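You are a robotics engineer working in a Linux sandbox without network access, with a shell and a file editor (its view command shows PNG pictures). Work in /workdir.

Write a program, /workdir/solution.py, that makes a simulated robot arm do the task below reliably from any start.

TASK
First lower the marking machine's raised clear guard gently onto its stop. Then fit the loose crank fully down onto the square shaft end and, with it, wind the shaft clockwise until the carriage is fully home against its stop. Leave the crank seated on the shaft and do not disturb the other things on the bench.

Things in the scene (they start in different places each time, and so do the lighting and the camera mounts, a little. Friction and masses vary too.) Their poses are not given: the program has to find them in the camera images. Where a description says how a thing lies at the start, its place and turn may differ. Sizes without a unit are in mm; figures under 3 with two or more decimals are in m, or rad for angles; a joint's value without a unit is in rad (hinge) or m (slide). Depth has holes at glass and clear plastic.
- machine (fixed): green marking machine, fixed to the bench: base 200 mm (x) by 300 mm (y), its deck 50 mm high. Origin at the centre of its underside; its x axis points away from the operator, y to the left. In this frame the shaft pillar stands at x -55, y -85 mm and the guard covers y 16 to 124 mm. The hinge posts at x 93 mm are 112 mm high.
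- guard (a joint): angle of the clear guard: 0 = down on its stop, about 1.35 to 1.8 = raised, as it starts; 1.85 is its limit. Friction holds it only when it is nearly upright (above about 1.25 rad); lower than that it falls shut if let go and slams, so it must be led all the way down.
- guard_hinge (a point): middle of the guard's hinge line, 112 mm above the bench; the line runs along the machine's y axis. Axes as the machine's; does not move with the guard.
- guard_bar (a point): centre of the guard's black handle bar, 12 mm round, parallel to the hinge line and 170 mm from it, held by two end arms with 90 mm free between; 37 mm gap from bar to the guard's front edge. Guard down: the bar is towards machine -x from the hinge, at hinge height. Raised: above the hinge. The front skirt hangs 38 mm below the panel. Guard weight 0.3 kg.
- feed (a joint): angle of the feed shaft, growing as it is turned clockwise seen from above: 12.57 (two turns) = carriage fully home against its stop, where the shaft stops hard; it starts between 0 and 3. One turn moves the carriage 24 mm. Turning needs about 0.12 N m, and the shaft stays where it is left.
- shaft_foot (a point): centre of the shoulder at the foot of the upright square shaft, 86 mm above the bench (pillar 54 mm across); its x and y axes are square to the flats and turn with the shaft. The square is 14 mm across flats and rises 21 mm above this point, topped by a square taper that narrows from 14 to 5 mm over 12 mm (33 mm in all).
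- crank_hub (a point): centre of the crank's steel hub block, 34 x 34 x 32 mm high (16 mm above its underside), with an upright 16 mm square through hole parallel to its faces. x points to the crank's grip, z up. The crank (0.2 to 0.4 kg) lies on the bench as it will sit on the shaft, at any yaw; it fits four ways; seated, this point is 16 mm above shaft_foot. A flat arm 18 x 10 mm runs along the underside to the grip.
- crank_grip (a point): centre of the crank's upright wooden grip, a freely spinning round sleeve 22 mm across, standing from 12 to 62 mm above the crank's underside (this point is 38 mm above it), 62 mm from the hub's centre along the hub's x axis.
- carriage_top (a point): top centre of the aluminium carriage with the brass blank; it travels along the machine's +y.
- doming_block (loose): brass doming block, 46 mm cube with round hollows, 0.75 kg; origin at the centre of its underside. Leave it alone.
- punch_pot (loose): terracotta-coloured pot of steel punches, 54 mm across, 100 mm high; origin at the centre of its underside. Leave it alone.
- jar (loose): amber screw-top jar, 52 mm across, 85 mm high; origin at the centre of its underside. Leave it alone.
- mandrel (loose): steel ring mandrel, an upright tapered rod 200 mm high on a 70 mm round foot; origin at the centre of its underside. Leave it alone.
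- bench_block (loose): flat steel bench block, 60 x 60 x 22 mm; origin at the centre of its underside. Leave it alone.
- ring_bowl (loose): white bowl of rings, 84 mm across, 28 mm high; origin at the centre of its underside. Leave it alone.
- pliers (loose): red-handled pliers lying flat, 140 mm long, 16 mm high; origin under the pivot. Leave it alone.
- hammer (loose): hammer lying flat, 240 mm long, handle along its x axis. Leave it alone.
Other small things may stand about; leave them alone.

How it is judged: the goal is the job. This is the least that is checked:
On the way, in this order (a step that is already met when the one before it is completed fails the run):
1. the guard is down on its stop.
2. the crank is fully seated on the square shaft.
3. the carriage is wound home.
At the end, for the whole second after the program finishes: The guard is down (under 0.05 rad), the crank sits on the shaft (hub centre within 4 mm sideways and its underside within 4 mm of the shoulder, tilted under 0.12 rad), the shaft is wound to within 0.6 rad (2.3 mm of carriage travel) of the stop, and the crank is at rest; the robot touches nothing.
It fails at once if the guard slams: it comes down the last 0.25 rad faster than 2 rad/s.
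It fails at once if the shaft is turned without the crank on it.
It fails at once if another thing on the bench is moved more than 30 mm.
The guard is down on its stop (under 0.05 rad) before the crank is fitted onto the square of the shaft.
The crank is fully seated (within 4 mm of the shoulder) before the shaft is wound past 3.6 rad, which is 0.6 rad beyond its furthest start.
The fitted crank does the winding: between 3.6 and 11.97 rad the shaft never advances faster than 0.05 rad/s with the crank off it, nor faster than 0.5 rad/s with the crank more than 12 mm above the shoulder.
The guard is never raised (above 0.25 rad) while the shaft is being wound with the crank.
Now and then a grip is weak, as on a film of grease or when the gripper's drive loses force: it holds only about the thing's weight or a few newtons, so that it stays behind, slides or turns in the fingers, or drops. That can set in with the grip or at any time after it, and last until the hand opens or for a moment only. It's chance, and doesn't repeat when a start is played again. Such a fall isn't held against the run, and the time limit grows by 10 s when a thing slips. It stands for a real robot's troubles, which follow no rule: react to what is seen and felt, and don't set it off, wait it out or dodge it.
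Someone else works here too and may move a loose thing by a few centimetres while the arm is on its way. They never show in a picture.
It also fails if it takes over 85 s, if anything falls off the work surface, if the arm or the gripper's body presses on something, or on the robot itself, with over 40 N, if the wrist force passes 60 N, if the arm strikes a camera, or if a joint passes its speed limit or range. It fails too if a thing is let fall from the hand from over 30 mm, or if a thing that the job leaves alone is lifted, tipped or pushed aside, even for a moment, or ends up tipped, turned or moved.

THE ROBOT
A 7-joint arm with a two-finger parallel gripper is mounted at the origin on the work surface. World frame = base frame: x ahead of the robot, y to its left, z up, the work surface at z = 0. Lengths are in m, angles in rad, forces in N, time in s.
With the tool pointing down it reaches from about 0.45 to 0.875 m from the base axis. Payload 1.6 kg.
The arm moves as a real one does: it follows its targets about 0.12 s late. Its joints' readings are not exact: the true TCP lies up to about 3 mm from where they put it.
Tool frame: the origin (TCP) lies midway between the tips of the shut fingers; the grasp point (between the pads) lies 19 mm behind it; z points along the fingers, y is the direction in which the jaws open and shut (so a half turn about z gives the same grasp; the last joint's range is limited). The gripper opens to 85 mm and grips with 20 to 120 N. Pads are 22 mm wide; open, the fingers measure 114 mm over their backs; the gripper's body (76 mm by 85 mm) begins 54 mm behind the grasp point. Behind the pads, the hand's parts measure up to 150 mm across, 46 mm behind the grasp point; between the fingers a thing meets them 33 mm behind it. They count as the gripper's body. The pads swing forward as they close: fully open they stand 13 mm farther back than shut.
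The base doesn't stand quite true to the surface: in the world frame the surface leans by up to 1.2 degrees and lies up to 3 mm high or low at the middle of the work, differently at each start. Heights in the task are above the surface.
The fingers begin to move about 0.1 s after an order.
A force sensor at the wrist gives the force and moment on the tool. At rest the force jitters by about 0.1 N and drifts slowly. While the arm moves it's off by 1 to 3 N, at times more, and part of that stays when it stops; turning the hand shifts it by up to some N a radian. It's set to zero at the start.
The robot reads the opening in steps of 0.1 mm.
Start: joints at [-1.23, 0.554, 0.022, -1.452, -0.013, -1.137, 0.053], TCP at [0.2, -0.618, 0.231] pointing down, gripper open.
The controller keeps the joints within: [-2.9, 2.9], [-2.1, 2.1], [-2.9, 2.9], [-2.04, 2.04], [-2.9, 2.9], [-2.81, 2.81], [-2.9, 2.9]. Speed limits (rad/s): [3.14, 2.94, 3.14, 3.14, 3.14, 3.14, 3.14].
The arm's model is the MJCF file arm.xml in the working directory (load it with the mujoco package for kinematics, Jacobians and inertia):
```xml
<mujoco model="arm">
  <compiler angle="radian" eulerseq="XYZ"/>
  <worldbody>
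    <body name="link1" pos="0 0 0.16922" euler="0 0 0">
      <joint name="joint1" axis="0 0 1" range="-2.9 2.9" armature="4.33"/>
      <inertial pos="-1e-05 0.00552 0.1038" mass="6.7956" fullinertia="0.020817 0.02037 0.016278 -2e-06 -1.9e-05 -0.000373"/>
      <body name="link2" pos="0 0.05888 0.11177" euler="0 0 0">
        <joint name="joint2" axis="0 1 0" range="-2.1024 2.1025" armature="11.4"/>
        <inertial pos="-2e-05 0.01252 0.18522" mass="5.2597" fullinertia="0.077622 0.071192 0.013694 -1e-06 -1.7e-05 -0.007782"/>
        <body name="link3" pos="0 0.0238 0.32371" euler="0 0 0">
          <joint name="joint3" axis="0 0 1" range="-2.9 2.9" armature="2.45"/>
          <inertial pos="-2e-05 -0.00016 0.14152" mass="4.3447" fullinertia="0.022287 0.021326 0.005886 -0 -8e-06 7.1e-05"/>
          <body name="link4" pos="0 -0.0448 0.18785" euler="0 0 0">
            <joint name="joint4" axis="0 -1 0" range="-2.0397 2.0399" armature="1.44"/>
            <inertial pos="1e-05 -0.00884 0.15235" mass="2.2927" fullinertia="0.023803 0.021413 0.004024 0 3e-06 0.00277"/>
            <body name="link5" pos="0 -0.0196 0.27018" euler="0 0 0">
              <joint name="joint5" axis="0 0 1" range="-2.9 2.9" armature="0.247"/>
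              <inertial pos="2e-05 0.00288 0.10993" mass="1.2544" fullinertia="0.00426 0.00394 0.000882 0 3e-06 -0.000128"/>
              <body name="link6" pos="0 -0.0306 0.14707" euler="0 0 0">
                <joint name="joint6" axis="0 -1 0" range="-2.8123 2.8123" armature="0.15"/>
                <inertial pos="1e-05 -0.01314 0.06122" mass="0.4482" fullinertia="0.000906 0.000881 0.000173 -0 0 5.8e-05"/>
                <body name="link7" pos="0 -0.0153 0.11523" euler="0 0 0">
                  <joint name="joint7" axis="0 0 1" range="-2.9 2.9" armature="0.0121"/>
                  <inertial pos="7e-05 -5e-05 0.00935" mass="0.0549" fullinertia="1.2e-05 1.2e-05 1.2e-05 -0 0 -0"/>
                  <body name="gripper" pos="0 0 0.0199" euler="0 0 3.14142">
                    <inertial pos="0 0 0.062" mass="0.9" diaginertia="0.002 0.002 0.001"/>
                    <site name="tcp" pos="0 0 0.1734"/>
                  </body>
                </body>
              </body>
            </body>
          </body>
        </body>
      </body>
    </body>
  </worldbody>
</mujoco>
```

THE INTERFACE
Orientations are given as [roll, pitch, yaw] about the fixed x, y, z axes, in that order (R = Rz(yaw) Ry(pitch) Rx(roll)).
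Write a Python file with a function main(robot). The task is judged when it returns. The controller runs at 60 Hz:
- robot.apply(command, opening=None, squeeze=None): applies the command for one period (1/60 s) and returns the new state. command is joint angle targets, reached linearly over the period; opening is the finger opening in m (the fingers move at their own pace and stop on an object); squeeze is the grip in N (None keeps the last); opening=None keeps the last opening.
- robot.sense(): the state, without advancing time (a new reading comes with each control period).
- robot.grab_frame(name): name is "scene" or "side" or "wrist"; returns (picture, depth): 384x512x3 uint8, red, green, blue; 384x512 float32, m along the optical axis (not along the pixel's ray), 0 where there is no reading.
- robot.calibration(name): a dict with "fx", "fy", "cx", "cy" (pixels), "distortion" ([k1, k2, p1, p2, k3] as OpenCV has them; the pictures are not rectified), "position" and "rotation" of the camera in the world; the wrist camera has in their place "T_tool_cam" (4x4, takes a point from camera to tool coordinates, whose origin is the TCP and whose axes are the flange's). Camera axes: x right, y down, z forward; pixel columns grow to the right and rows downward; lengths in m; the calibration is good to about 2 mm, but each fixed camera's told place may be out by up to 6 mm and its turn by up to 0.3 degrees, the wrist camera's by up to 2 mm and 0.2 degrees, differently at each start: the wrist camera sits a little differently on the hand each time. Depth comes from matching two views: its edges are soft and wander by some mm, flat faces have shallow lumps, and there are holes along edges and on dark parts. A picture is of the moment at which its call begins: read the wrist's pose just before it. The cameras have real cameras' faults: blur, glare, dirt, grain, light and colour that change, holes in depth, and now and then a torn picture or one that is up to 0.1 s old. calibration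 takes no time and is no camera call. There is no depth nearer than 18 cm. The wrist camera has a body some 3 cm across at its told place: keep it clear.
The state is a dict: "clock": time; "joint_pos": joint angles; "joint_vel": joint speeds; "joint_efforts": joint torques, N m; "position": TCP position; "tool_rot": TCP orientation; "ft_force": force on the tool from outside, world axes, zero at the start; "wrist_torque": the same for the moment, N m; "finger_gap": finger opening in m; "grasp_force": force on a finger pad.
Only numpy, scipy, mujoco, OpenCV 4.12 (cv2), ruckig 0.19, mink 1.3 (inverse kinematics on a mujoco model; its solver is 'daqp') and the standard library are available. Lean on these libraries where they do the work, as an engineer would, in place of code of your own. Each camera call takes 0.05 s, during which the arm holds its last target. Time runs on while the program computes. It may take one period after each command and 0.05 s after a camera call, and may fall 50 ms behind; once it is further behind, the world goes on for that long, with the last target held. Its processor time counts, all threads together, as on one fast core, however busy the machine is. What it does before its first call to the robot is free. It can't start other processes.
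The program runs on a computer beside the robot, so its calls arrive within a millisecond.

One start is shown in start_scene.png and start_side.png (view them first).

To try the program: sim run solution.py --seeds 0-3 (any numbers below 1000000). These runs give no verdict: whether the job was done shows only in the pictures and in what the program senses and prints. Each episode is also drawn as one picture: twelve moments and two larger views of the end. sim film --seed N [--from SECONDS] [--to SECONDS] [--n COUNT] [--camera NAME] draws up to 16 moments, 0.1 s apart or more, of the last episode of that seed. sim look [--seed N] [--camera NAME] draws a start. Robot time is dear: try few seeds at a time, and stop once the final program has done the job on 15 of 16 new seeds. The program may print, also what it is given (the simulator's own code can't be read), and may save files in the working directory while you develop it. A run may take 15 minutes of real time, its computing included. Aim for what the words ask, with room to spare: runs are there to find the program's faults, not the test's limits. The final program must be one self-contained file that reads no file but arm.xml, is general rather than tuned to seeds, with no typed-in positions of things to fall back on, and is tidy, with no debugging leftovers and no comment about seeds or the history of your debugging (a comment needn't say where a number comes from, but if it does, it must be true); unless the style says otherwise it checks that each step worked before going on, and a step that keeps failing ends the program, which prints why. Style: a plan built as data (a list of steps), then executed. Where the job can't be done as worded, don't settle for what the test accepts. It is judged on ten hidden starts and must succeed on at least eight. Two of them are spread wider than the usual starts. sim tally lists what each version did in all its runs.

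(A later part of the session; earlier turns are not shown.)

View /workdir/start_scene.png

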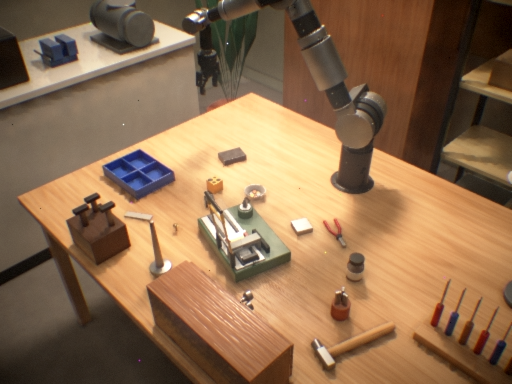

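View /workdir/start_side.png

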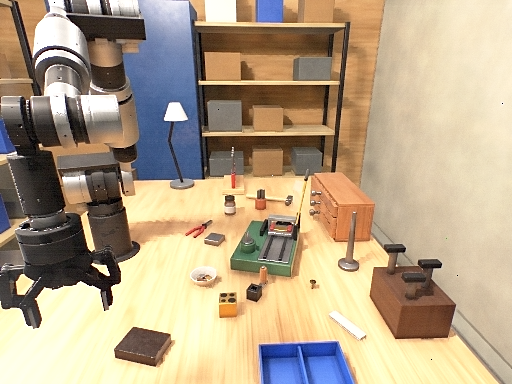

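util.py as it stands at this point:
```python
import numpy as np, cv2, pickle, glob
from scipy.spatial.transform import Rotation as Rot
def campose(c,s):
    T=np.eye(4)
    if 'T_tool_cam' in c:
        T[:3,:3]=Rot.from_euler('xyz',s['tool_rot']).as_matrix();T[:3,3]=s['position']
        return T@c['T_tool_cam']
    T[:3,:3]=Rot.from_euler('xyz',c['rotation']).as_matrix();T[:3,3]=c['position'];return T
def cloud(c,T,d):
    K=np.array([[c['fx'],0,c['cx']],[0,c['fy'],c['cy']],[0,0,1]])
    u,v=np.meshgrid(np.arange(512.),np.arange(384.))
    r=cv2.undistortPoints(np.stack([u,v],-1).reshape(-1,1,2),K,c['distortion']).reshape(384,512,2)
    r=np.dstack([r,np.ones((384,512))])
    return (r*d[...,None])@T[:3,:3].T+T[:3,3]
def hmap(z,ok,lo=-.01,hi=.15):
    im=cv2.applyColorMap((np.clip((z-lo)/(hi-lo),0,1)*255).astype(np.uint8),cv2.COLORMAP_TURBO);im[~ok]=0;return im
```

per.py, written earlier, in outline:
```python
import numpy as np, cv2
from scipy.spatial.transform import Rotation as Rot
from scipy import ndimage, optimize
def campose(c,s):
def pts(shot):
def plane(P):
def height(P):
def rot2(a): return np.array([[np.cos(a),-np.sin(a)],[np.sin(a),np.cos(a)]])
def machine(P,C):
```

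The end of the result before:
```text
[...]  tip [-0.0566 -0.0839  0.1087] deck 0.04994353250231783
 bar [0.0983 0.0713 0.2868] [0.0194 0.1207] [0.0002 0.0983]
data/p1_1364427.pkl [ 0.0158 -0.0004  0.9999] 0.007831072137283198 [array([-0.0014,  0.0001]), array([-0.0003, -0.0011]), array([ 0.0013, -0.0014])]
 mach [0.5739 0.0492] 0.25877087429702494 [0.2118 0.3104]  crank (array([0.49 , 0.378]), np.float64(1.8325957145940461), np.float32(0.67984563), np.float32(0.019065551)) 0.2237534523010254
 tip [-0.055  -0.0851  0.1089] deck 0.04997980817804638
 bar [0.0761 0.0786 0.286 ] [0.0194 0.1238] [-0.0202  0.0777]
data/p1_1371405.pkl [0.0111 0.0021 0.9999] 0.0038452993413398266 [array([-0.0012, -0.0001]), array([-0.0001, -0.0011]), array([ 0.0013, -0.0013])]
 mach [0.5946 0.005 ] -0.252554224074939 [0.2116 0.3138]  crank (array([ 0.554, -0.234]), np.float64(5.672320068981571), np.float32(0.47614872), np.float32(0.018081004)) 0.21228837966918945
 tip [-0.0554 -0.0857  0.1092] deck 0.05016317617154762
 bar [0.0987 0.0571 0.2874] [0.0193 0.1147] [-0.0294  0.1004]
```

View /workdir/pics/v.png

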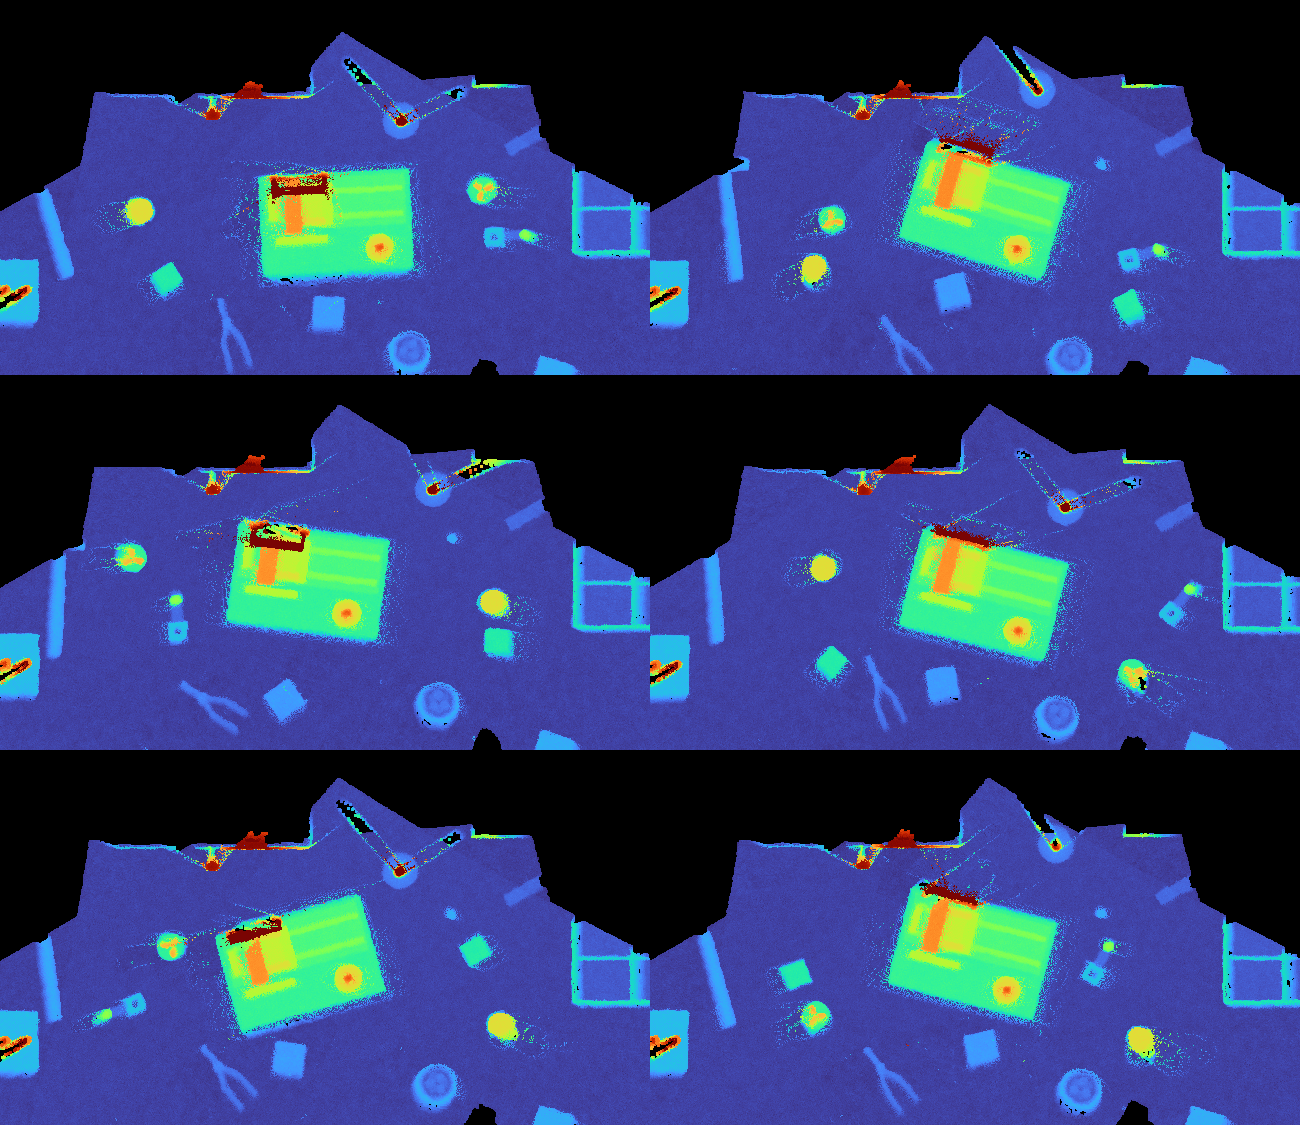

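```bash
cd /workdir; cat > part_arm.py <<'E'
import itertools
from dataclasses import dataclass

import cv2
import mink
import mujoco
import numpy as np
import ruckig
from scipy import ndimage, optimize
from scipy.spatial.transform import Rotation

DT = 1 / 60
UP = np.array([0.0, 0.0, 1.0])
QUARTER = np.pi / 2


class StepFailed(Exception):
    """A step did not have the effect it should have had."""


def wrap(angle, period=2 * np.pi):
    return (angle + period / 2) % period - period / 2


def turn(yaw):
    c, s = np.cos(yaw), np.sin(yaw)
    return np.array([[c, -s, 0.0], [s, c, 0.0], [0.0, 0.0, 1.0]])


def heading(yaw):
    return np.array([np.cos(yaw), np.sin(yaw), 0.0])


def bearing(vector):
    return np.arctan2(vector[1], vector[0])


def at_height(point, z):
    return np.array([point[0], point[1], z])


def hand_down(yaw, lean=0.0):
    """Tool pointing down, its x axis at `yaw`, the wrist leaning towards that axis by `lean`."""
    return Rotation.from_euler("xyz", [np.pi, lean, yaw]).as_matrix()


def deadband(value, width):
    size = np.linalg.norm(value)
    return value * max(0.0, 1 - width / max(size, 1e-9))


def profile(start, goal, speed, acceleration):
    """Jerk-limited rest-to-rest motion, one sample per control period."""
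    start, goal = np.atleast_1d(start), np.atleast_1d(goal)
    ones = np.ones(len(start))
    request = ruckig.InputParameter(len(start))
    request.current_position, request.target_position = start, goal
    request.max_velocity, request.max_acceleration = speed * ones, acceleration * ones
    request.max_jerk = 8 * acceleration * ones
    request.synchronization = ruckig.Synchronization.Phase
    path = ruckig.Trajectory(len(start))
    ruckig.Ruckig(len(start)).calculate(request, path)
    for tick in range(1, int(path.duration / DT) + 2):
        yield np.array(path.at_time(min(tick * DT, path.duration))[0])


class Arm:
    """Motion and sensing. Poses and forces are in the bench frame, whose z = 0 is the measured surface."""

    JOINT_SPEED = np.array([1.3, 1.3, 1.3, 1.3, 1.8, 1.8, 2.4])
    JOINT_ACCELERATION = np.array([3.0, 3.0, 3.0, 3.0, 5.0, 5.0, 7.0])

    def __init__(self, robot):
        model = mujoco.MjModel.from_xml_path("arm.xml")
        self.kinematics = mink.Configuration(model)
        self.tool_task = mink.FrameTask("tcp", "site", position_cost=1.0, orientation_cost=0.3, lm_damping=0.1)
        self.posture_task = mink.PostureTask(model, cost=2e-3 * np.array([0, 0, 1, 0, 0, 0, 0]))
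        self.posture_task.set_target(np.zeros(7))
        self.limits = [mink.ConfigurationLimit(model, min_distance_from_limits=0.02)]
        self.robot = robot
        self.bench_axes, self.bench_origin = np.eye(3), np.zeros(3)
        self.state = robot.sense()
        self.joints = self.state["joint_pos"].copy()
        self.rest_joints = self.joints.copy()
        self.target, self.target_axes = self.position, self.axes
        self.force_zero = np.zeros(3)

    @property
    def position(self):
        return (self.state["position"] - self.bench_origin) @ self.bench_axes

    @property
    def axes(self):
        return self.bench_axes.T @ Rotation.from_euler("xyz", self.state["tool_rot"]).as_matrix()

    @property
    def force(self):
        return self.state["ft_force"] @ self.bench_axes - self.force_zero

    @property
    def gap(self):
        return self.state["finger_gap"]

    def set_bench(self, axes, origin):
        self.bench_origin = self.bench_origin + self.bench_axes @ origin
        self.bench_axes = self.bench_axes @ axes
        self.target, self.target_axes = (self.target - origin) @ axes, axes.T @ self.target_axes

    def _solve(self, position, axes, seed, iterations):
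        """Joint angles near `seed` for a tool pose, or None when it is out of reach."""
        self.kinematics.update(seed)
        self.tool_task.set_target(mink.SE3.from_rotation_and_translation(
            mink.SO3.from_matrix(self.bench_axes @ axes), self.bench_axes @ position + self.bench_origin))
        for _ in range(iterations):
            step = mink.solve_ik(self.kinematics, [self.tool_task, self.posture_task], 1.0, "daqp",
                                 damping=1e-7, limits=self.limits)
            self.kinematics.integrate_inplace(step, 1.0)
            if np.abs(step).max() < 1e-4:
                break
        error = self.tool_task.compute_error(self.kinematics)
        reached = np.linalg.norm(error[:3]) < 0.001 and np.linalg.norm(error[3:]) < 0.01
        return self.kinematics.q if reached else None

    def joints_for(self, position, axes):
        seed = self.rest_joints.copy()
        seed[0] = bearing(position)
        seed[6] = np.clip(wrap(seed[0] - bearing(axes[:, 0])), -2.8, 2.8)
        return self._solve(position, axes, seed, 25)

    def reaches(self, position, axes):
        """Whether a pose leaves the elbow and the last joint room for small corrections."""
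        joints = self.joints_for(position, axes)
        return joints is not None and abs(joints[3]) < 1.99 and abs(joints[6]) < 2.7

    def tick(self, opening=None, squeeze=None):
        self.state = self.robot.apply(self.joints, opening, squeeze)

    def hold(self, seconds):
        """Stand still and return the mean force felt."""
        forces = []
        for _ in range(round(seconds / DT)):
            self.tick()
            forces.append(self.force)
        return np.mean(forces, axis=0)

    def settle(self):
        self.hold(0.2)

    def tare(self):
        self.force_zero = self.force_zero + self.hold(0.1)

    def servo(self, position, axes):
        """Command a pose close to the last one for one control period."""
        joints = self._solve(position, axes, self.joints, 2)
        if joints is None or np.abs(joints - self.joints).max() > 2.7 * DT:
            raise StepFailed("the motion leaves the arm's reach")
        self.joints, self.target, self.target_axes = joints, position, axes
        self.tick()

    def swing(self, position, axes):
        """Quick joint-space move through free space."""
        goal = self.joints_for(position, axes)
        if goal is None:
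            raise StepFailed(f"the point {np.round(position, 3)} is out of reach")
        for joints in profile(self.joints, goal, self.JOINT_SPEED, self.JOINT_ACCELERATION):
            self.joints = joints
            self.tick()
        self.target, self.target_axes = position, axes

    def slide(self, position, speed=0.35, force_limit=np.inf):
        """Straight move. If the force passes the limit, back off along the line and return False."""
        start, way = self.target, position - self.target
        length = np.linalg.norm(way)
        if length < 1e-5:
            return True
        for (done,) in profile(0.0, length, speed, min(1.5, 6 * speed)):
            self.servo(start + way * done / length, self.target_axes)
            if np.linalg.norm(self.force) > force_limit:
                self.slide(self.position - 0.005 * way / length)
                return False
        return True

    def fingers(self, opening, squeeze=None):
        """Order an opening and wait until the fingers have stopped."""
        self.tick(opening, squeeze)
        self.hold(0.2)
        for _ in range(15):
            before = self.gap
            self.hold(0.1)
            if abs(self.gap - before) < 0.0003:
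                break
E
cat part_arm.py per.py > probe2.py; cat >> probe2.py <<'E'
import pickle
def main(robot):
    a=Arm(robot); log=[]; out={}; tag=['s']
    t0=a.tick
    def tick(*x):
        t0(*x); log.append((tag[0],a.target.copy(),a.position,a.force,a.state))
    a.tick=tick
    def shot(n):
        a.hold(.3); st=robot.sense(); out[n]=(robot.calibration('wrist'),st)+tuple(robot.grab_frame('wrist')); return out[n]
    L=[]
    try:
        for az in (-.5,.55,.05):
            a.swing(.58*heading(az)+.35*UP,hand_down(az)); L.append(pts(shot('s%g'%az)))
        P=np.vstack([l[0] for l in L]);C=np.vstack([l[1] for l in L])
        R,o=plane(P);P=(P-o)@R;H=height(P); a.set_bench(R,o)
        c,yaw,sz=machine(P,C); hub,hy,_,_=crank(H); c=at_height(c,0); M=turn(yaw)
        out['info']=dict(R=R,o=o,c=c,yaw=yaw,hub=hub,hy=hy)
        Q=(P-c)@M; r=np.hypot(Q[:,0]-.093,Q[:,2]-.112);b=np.median(Q[(abs(r-.175)<.012)&(Q[:,2]>.24)&(abs(Q[:,1]-.07)<.04)],0)
        th0=np.arctan2(b[2]-.112,.093-b[0]); print('guard',th0)
        hinge=c+M@[.093,.07,.112]; rad=lambda t:M@[-np.cos(t),0,np.sin(t)]
        for lean in (0,.05,.1,.15,.2):
            A=Rotation.from_rotvec(lean*M[:,1]).as_matrix()@hand_down(yaw-QUARTER)
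            if a.reaches(hinge+.17*rad(0)+.017*A[:,2],A): break
        print('lean',lean)
        g=lambda t,d=0:hinge+(.17+d)*rad(t)+.017*A[:,2]
        a.tick(.045,25); a.swing(g(th0)+.05*UP,A); a.settle(); a.tare(); tag[0]='desc'
        a.slide(g(th0),.1,12); a.settle(); tag[0]='close'; a.fingers(0,25); print('gap',a.gap,a.force); shot('bar'); tag[0]='arc'; d=0
        for (t,) in profile(th0,.06,.55,1.):
            d+=DT*3e-4*deadband(a.force@rad(t),2.); a.servo(g(t,d),A)
            if np.linalg.norm(a.force)>35: raise StepFailed('f')
        tag[0]='land'; a.settle(); f0=a.hold(.1)[2]
        for (t,) in profile(.06,-.06,.07,.5):
            a.servo(g(t,d),A)
            if a.force[2]-f0>6: break
        print('land',t,d,a.gap); tag[0]='rel'; a.fingers(.032); a.slide(a.target+.08*UP); a.tick(.085); tag[0]='look'
        foot=c+M@[-.055,-.085,.086]; Tc=robot.calibration('wrist')['T_tool_cam']
        az=bearing(foot)
        for i,(y,h,off) in enumerate(((az-QUARTER,.225,0),(az,.225,0),(az,.135,0),(az+QUARTER,.225,0),(az+QUARTER,.19,0))):
            A=hand_down(y); p=foot+h*UP-A@Tc[:3,3]
            if h==.19: p=at_height(foot,.135)
            if i in (1,2): A=hand_down(y+2.4); p=foot+h*UP-A@Tc[:3,3]
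            while not a.reaches(p,A): p=p+.005*heading(az)
            if i==2: a.slide(p,.1,10)
            else: a.slide(at_height(a.target,.17)); a.swing(p,A)
            shot('shaft%d'%i)
        a.slide(at_height(a.target,.25)); y=bearing(hub)+wrap(hy-bearing(hub),np.pi)
        a.swing(at_height(hub,.25),hand_down(y)); a.slide(at_height(hub,.125)); shot('crank0'); a.slide(at_height(hub,.08));shot('crank1')
    finally:
        pickle.dump((out,log),open('data/p2_%d.pkl'%int(robot.calibration('scene')['position'][0]*1e6),'wb'))
E
sim run probe2.py --seeds 0-3
cat > v3.py <<'E'
from util import *
np.set_printoptions(precision=4,suppress=True,linewidth=200)
rows=[]
for k,f in enumerate(sorted(glob.glob('data/p2_*'))):
    out,log=pickle.load(open(f,'rb'));I=out['info']
    foot=I['R']@(I['c']+Rot.from_euler('z',I['yaw']).apply([-.055,-.085,.1]))+I['o']
    r=[]
    for i in range(5):
        c,s,im,de=out['shaft%d'%i];T=campose(c,s);p=(foot-T[:3,3])@T[:3,:3];uv=(c['cx']+c['fx']*p[0]/p[2],c['cy']+c['fy']*p[1]/p[2])
        w=int(.06*270/p[2]);cr=lambda x:cv2.resize(cv2.getRectSubPix(np.ascontiguousarray(x),(w,w),uv),(220,220),interpolation=cv2.INTER_CUBIC)
        r.append(cr(im[...,::-1]))
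        if i in(0,3): P=(cloud(c,T,de)-I['o'])@I['R'];r.append(cr(hmap(P[...,2],de>0,.075,.122)))
    rows.append(np.hstack(r))
cv2.imwrite('pics/v.png',np.vstack(rows))
for t,g,p,F,s in log[::8]:
    if t not in('s','look'): print(t,round(s['clock'],2),p,(p-g)*1e3,F.round(1),s['finger_gap'],round(s['grasp_force'],1))
E
python3 v3.py
```

View /workdir/pics/v.png

```text
seed 0: ran (28.17 s, 0.13 s of it while the program computed)
  peaks (forces smoothed over 0.04 s; joint_speed as a share of its limit): {'wrist_N': 20.75, 'joint_speed': 0.73}
  printed:
    guard 1.6900835595936843
    lean 0
    gap 0.010981 [ 0.99135761 -0.57296726  1.64363087]
    land -0.026391666666666667 0.0001696251525649869 0.010981
seed 1: ran (27.77 s, 0.21 s of it while the program computed)
  peaks (forces smoothed over 0.04 s; joint_speed as a share of its limit): {'wrist_N': 20.97, 'joint_speed': 0.73}
  printed:
    guard 1.4742495468759829
    lean 0.05
    gap 0.010981 [0.47583422 0.2760863  1.11942832]
    land -0.04855833333333335 0.00019785218927187426 0.010981
seed 2: ran (28.09 s, 0.12 s of it while the program computed)
  peaks (forces smoothed over 0.04 s; joint_speed as a share of its limit): {'wrist_N': 23.67, 'joint_speed': 0.73}; upsets: ['crank was moved 19 mm at 25.3 s']
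  printed:
    guard 1.5926789635419445
    lean 0
    gap 0.010981 [ 0.03525799 -1.38324564  0.18810249]
    land -0.04505833333333333 0.0001498984339872485 0.010981
seed 3: ran (28.07 s, 0.23 s of it while the program computed)
  peaks (forces smoothed over 0.04 s; joint_speed as a share of its limit): {'wrist_N': 20.67, 'joint_speed': 0.73}; upsets: ['crank was moved 25 mm at 16.9 s']
  printed:
    guard 1.3982668825598703
    lean 0.15
    gap 0.010981 [ 0.26186998 -1.40920641 -0.31994209]
    land -0.04505833333333333 0.00011296840080933679 0.010981
seed 0 drawn, picture: /workdir/pics/film_11_0.png
seed 1 drawn, picture: /workdir/pics/film_11_1.png
seed 2 drawn, picture: /workdir/pics/film_11_2.png
seed 3 drawn, picture: /workdir/pics/film_11_3.png
4 run
desc 6.17 [0.6288 0.137  0.3145] [-0.2829  0.2297  0.5453] [-0.1  0.1 -0. ] 0.045036 0.0
desc 6.31 [0.6289 0.1372 0.3145] [-0.1518  0.3552  6.2535] [-0.1 -0.   0.4] 0.045036 0.0
desc 6.44 [0.6295 0.1373 0.3077] [ 0.4514  0.5291 12.2164] [0.6 0.4 0.3] 0.045036 0.0
desc 6.58 [0.629  0.1372 0.2939] [-0.0613  0.3869 11.7123] [-0.6  0.5  0.5] 0.045036 0.0
desc 6.71 [0.6289 0.1371 0.28  ] [-0.1224  0.3266 10.4066] [-1.  -1.4  1.1] 0.045036 0.0
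desc 6.84 [0.6288 0.1371 0.2684] [-0.2876  0.2501  3.9864] [-0.   0.6 -1.5] 0.045036 0.0
desc 6.97 [0.6288 0.1371 0.2641] [-0.2286  0.2464 -0.1274] [-0.   0.2 -0.1] 0.045036 0.0
desc 7.11 [0.6291 0.1371 0.264 ] [ 0.0868  0.327  -0.1941] [0.3 0.3 0.2] 0.045036 0.0
close 7.24 [0.6292 0.137  0.264 ] [ 0.1382  0.2224 -0.1825] [ 0.4 -0.1 -0.2] 0.041422 0.0
close 7.38 [0.629  0.1369 0.2639] [-0.014   0.0963 -0.3183] [ 0.2  0.1 -0. ] 0.021684 0.0
close 7.51 [0.6291 0.1369 0.264 ] [ 0.0395  0.1102 -0.2416] [ 0.2 -0.1  1.5] 0.010981 29.4
close 7.64 [0.6291 0.1369 0.264 ] [ 0.0399  0.1086 -0.236 ] [ 0.3 -0.   1.1] 0.010981 29.4
close 7.78 [0.6291 0.1369 0.264 ] [ 0.03    0.1079 -0.2227] [ 0.6  0.1 -0.3] 0.010981 29.2
close 7.91 [0.6291 0.1369 0.264 ] [ 0.0213  0.0948 -0.2201] [ 0.6  0.7 -0.7] 0.010981 29.2
arc 8.09 [0.629  0.1369 0.264 ] [ 0.3379  0.1766 -0.1859] [ 0.4  0.9 -0.9] 0.010981 29.1
arc 8.22 [0.6285 0.1367 0.2639] [2.3766 0.7161 0.0448] [0.4 1.1 0.1] 0.010981 29.3
arc 8.36 [0.6256 0.1359 0.2637] [5.0366 1.3982 0.515 ] [1.  0.9 0.1] 0.010981 29.3
arc 8.49 [0.62   0.1343 0.2629] [7.7426 2.0588 1.322 ] [ 2.8  1.2 -0.7] 0.010981 29.2
arc 8.62 [0.6112 0.1319 0.2617] [9.8566 2.5246 2.7293] [2.6 0.8 2.1] 0.010981 29.3
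arc 8.76 [0.6    0.1288 0.259 ] [10.1454  2.489   3.8219] [ 3.9 -0.8  1.7] 0.010981 29.3
arc 8.89 [0.5884 0.1255 0.255 ] [9.6818 2.2383 4.358 ] [ 2.4 -2.2  0.3] 0.010981 29.4
arc 9.03 [0.5772 0.1223 0.25  ] [9.3489 2.0128 4.8704] [ 2.1 -3.   1.3] 0.010981 29.7
arc 9.16 [0.5664 0.1193 0.2444] [9.0118 1.8066 5.4559] [ 2.8 -3.2  1.2] 0.010981 29.9
arc 9.29 [0.556  0.1164 0.238 ] [8.5635 1.5871 6.1037] [ 3.  -3.2  1.3] 0.010981 30.1
arc 9.43 [0.5462 0.1137 0.2309] [8.1609 1.3862 6.7298] [ 2.7 -4.5  1.5] 0.010981 30.3
arc 9.56 [0.5369 0.1111 0.223 ] [7.6848 1.1609 7.3323] [ 3.  -4.8  1.4] 0.010981 30.5
arc 9.69 [0.5281 0.1086 0.2145] [7.1464 0.9222 7.9207] [ 3.8 -5.4  1.6] 0.010981 30.8
arc 9.82 [0.5198 0.1063 0.2053] [6.3669 0.6418 8.4699] [ 2.5 -5.8  2.6] 0.010981 31.0
arc 9.96 [0.5123 0.1042 0.1956] [5.7198 0.3712 8.9646] [ 1.9 -6.4  1.4] 0.010981 31.2
arc 10.09 [0.5057 0.1023 0.1857] [5.2577 0.1467 9.8222] [ 4.  -6.6  0.8] 0.010981 31.5
arc 10.22 [0.5    0.1007 0.1757] [ 4.8338 -0.0622 10.9637] [ 3.4 -7.2  1.6] 0.010981 31.8
arc 10.36 [0.4944 0.0991 0.1644] [ 3.8313 -0.4333 11.2663] [ 2.9 -7.6  1.9] 0.010981 32.1
arc 10.49 [0.4896 0.0977 0.1528] [ 2.7441 -0.8203 11.453 ] [ 2.1 -8.2  1.5] 0.010981 32.5
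arc 10.62 [0.4857 0.0966 0.1408] [ 1.5954 -1.2255 11.4913] [ 1.6 -8.6  0.9] 0.010981 32.8
arc 10.76 [0.4826 0.0956 0.1288] [ 0.2535 -1.6711  9.9519] [-0.6 -8.   1. ] 0.010981 33.1
arc 10.89 [0.4806 0.095  0.1186] [-0.853  -2.0386  7.2267] [-0.5 -8.5  1.3] 0.010981 33.3
arc 11.03 [0.4795 0.0947 0.1113] [-1.5277 -2.2675  4.4531] [-1.2 -9.   1.6] 0.010981 33.5
arc 11.16 [0.479  0.0945 0.1071] [-1.8602 -2.3856  1.7831] [-0.8 -8.9  0.9] 0.010981 33.6
land 11.29 [0.4789 0.0945 0.1057] [-1.9483 -2.4174  0.4991] [-1.  -9.   1.7] 0.010981 33.7
land 11.43 [0.4789 0.0945 0.1057] [-1.9527 -2.4221  0.4343] [-1.1 -8.8  1.7] 0.010981 33.7
land 11.56 [0.4789 0.0945 0.1057] [-1.9521 -2.4212  0.4314] [-1.2 -8.9  1.7] 0.010981 33.7
land 11.69 [0.4789 0.0945 0.1056] [-1.9201 -2.4127  0.9269] [-1.4 -8.9  1.7] 0.010981 33.7
land 11.82 [0.4788 0.0945 0.1051] [-1.8939 -2.4093  1.8961] [-1.3 -9.   1.6] 0.010981 33.7
land 11.96 [0.4787 0.0944 0.1036] [-1.9595 -2.4349  2.0007] [-1.2 -9.2  1.8] 0.010981 33.7
land 12.09 [0.4786 0.0944 0.102 ] [-2.0398 -2.467   1.9416] [-1.2 -9.1  1.3] 0.010981 33.8
land 12.22 [0.4784 0.0943 0.1004] [-2.1187 -2.497   1.9198] [-1.7 -8.9  2. ] 0.010981 33.8
land 12.36 [0.4783 0.0943 0.0988] [-2.1931 -2.5278  1.9061] [-1.7 -9.   1.6] 0.010981 33.8
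land 12.49 [0.4783 0.0943 0.0972] [-2.2705 -2.5593  1.891 ] [-2.2 -9.   2.1] 0.010981 33.9
land 12.62 [0.4782 0.0942 0.0956] [-2.3496 -2.5885  1.8742] [-2.1 -9.   1.8] 0.010981 33.9
land 12.76 [0.4781 0.0942 0.094 ] [-2.4256 -2.6177  1.8596] [-2.5 -9.   2.1] 0.010981 33.9
land 12.89 [0.4781 0.0942 0.0924] [-2.5031 -2.6485  1.8445] [-2.2 -9.1  1.5] 0.010981 34.0
land 13.03 [0.4781 0.0942 0.0908] [-2.5817 -2.68    1.8278] [-2.8 -9.   1.7] 0.010981 34.0
land 13.16 [0.478  0.0942 0.0892] [-2.6625 -2.7089  1.8117] [-2.9 -9.1  1.6] 0.010981 34.0
rel 13.29 [0.478  0.0941 0.0884] [-2.7251 -2.7718  1.6612] [-5.1 -7.  20.9] 0.010981 36.0
rel 13.43 [0.4793 0.0952 0.0874] [-1.4047 -1.6503  0.5967] [-0.  -0.4 -0.3] 0.026826999999999997 0.0
rel 13.56 [0.4793 0.0955 0.0867] [-1.3974 -1.3478 -0.0844] [0.1 0.  0.2] 0.03197 0.0
rel 13.69 [0.48   0.096  0.0867] [-0.675  -0.914  -0.6791] [ 0.4  0.  -0.1] 0.03197 0.0
rel 13.82 [0.4802 0.0963 0.0878] [ -0.5037  -0.6076 -14.1145] [ 0.9 -0.  -1.7] 0.03197 0.0
rel 13.96 [0.4792 0.0963 0.1042] [ -1.566   -0.5575 -30.9076] [-0.3  1.1 -0.7] 0.03197 0.0
rel 14.09 [0.4806 0.0969 0.1377] [ -0.1164   0.0564 -23.9175] [0.7 0.2 0.9] 0.03197 0.0
rel 14.22 [0.482  0.0975 0.163 ] [ 1.2762  0.5859 -3.7438] [-0.2 -0.1  2.6] 0.03197 0.0
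```

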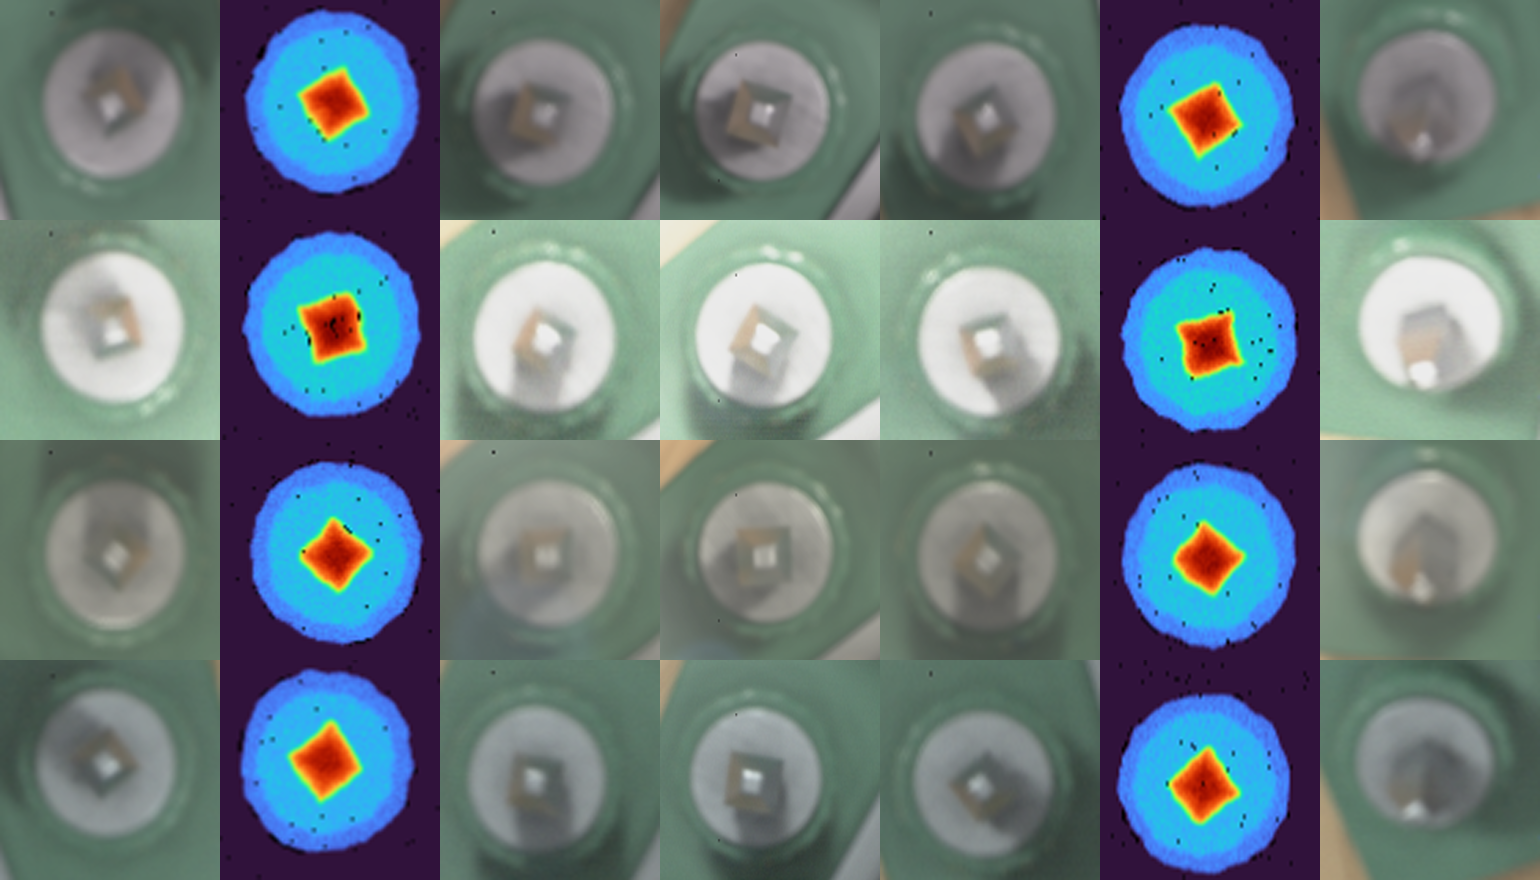

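```bash
cd /workdir; cat > v4.py <<'E'
from util import *
from per import pts
np.set_printoptions(precision=4,suppress=True,linewidth=200)
rows=[]
def sq(P):
    c=P[:,:2].mean(0);z=(P[:,0]-c[0])+1j*(P[:,1]-c[1]);m=-(z**4).sum()/(abs(z)**4).sum();return c,round(np.degrees(np.angle(m)/4),1),round(abs(m),2),len(P)
for k,f in enumerate(sorted(glob.glob('data/p2_*'))):
    out,log=pickle.load(open(f,'rb'));I=out['info']
    foot=(I['c']+Rot.from_euler('z',I['yaw']).apply([-.055,-.085,.1]));print(f,foot,np.degrees(I['yaw']))
    for i in (0,1,3):
        P=(pts(out['shaft%d'%i])[0]-I['o'])@I['R'];r=np.linalg.norm(P[:,:2]-foot[:2],axis=1)
        print(sq(P[(r<.022)&(P[:,2]>.102)]),np.median(P[(r>.014)&(r<.019),2]))
    r=[]
    for n in ('crank0','shaft0'):
        c,s,im,de=out[n];P=(cloud(c,campose(c,s),de)-I['o'])@I['R']
        r+=[im[...,::-1],hmap(P[...,2],de>0,*((-.005,.07) if n=='crank0' else (.04,.13)))]
    rows.append(np.hstack(r))
cv2.imwrite('pics/v.png',np.vstack(rows))
E
python3 v4.py
```

View /workdir/pics/v.png

View /workdir/pics/film_11_3.png

```text
data/p2_1338548.pkl [ 0.5046 -0.1106  0.1   ] 2.759107828140258
(array([ 0.5032, -0.112 ]), np.float64(19.9), np.float64(0.4), 355) 0.08661313927765203
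(array([ 0.5035, -0.1123]), np.float64(16.5), np.float64(0.43), 359) 0.08664647278800237
(array([ 0.5032, -0.1121]), np.float64(19.1), np.float64(0.41), 360) 0.08686619863942431
data/p2_1343263.pkl [ 0.5024 -0.0851  0.1   ] -16.76255035400391
(array([ 0.5013, -0.0857]), np.float64(7.1), np.float64(0.44), 386) 0.0878876618482514
(array([ 0.5026, -0.0878]), np.float64(5.9), np.float64(0.37), 368) 0.08792629832016935
(array([ 0.5016, -0.0884]), np.float64(4.0), np.float64(0.45), 358) 0.08789450176274184
data/p2_1357525.pkl [ 0.489  -0.0876  0.1   ] -14.511062622070328
(array([ 0.4878, -0.0862]), np.float64(39.4), np.float64(0.42), 351) 0.0868470304664262
(array([ 0.4892, -0.0889]), np.float64(41.5), np.float64(0.4), 359) 0.0869824701450063
(array([ 0.4881, -0.0894]), np.float64(37.9), np.float64(0.35), 360) 0.08705368936643652
data/p2_1364427.pkl [ 0.5431 -0.0469  0.1   ] 15.068489074707028
(array([ 0.5439, -0.0491]), np.float64(32.2), np.float64(0.39), 387) 0.08616908727964795
(array([ 0.5424, -0.0516]), np.float64(32.3), np.float64(0.42), 350) 0.08595741516142133
(array([ 0.5411, -0.0506]), np.float64(32.3), np.float64(0.43), 365) 0.08613211022945146
```

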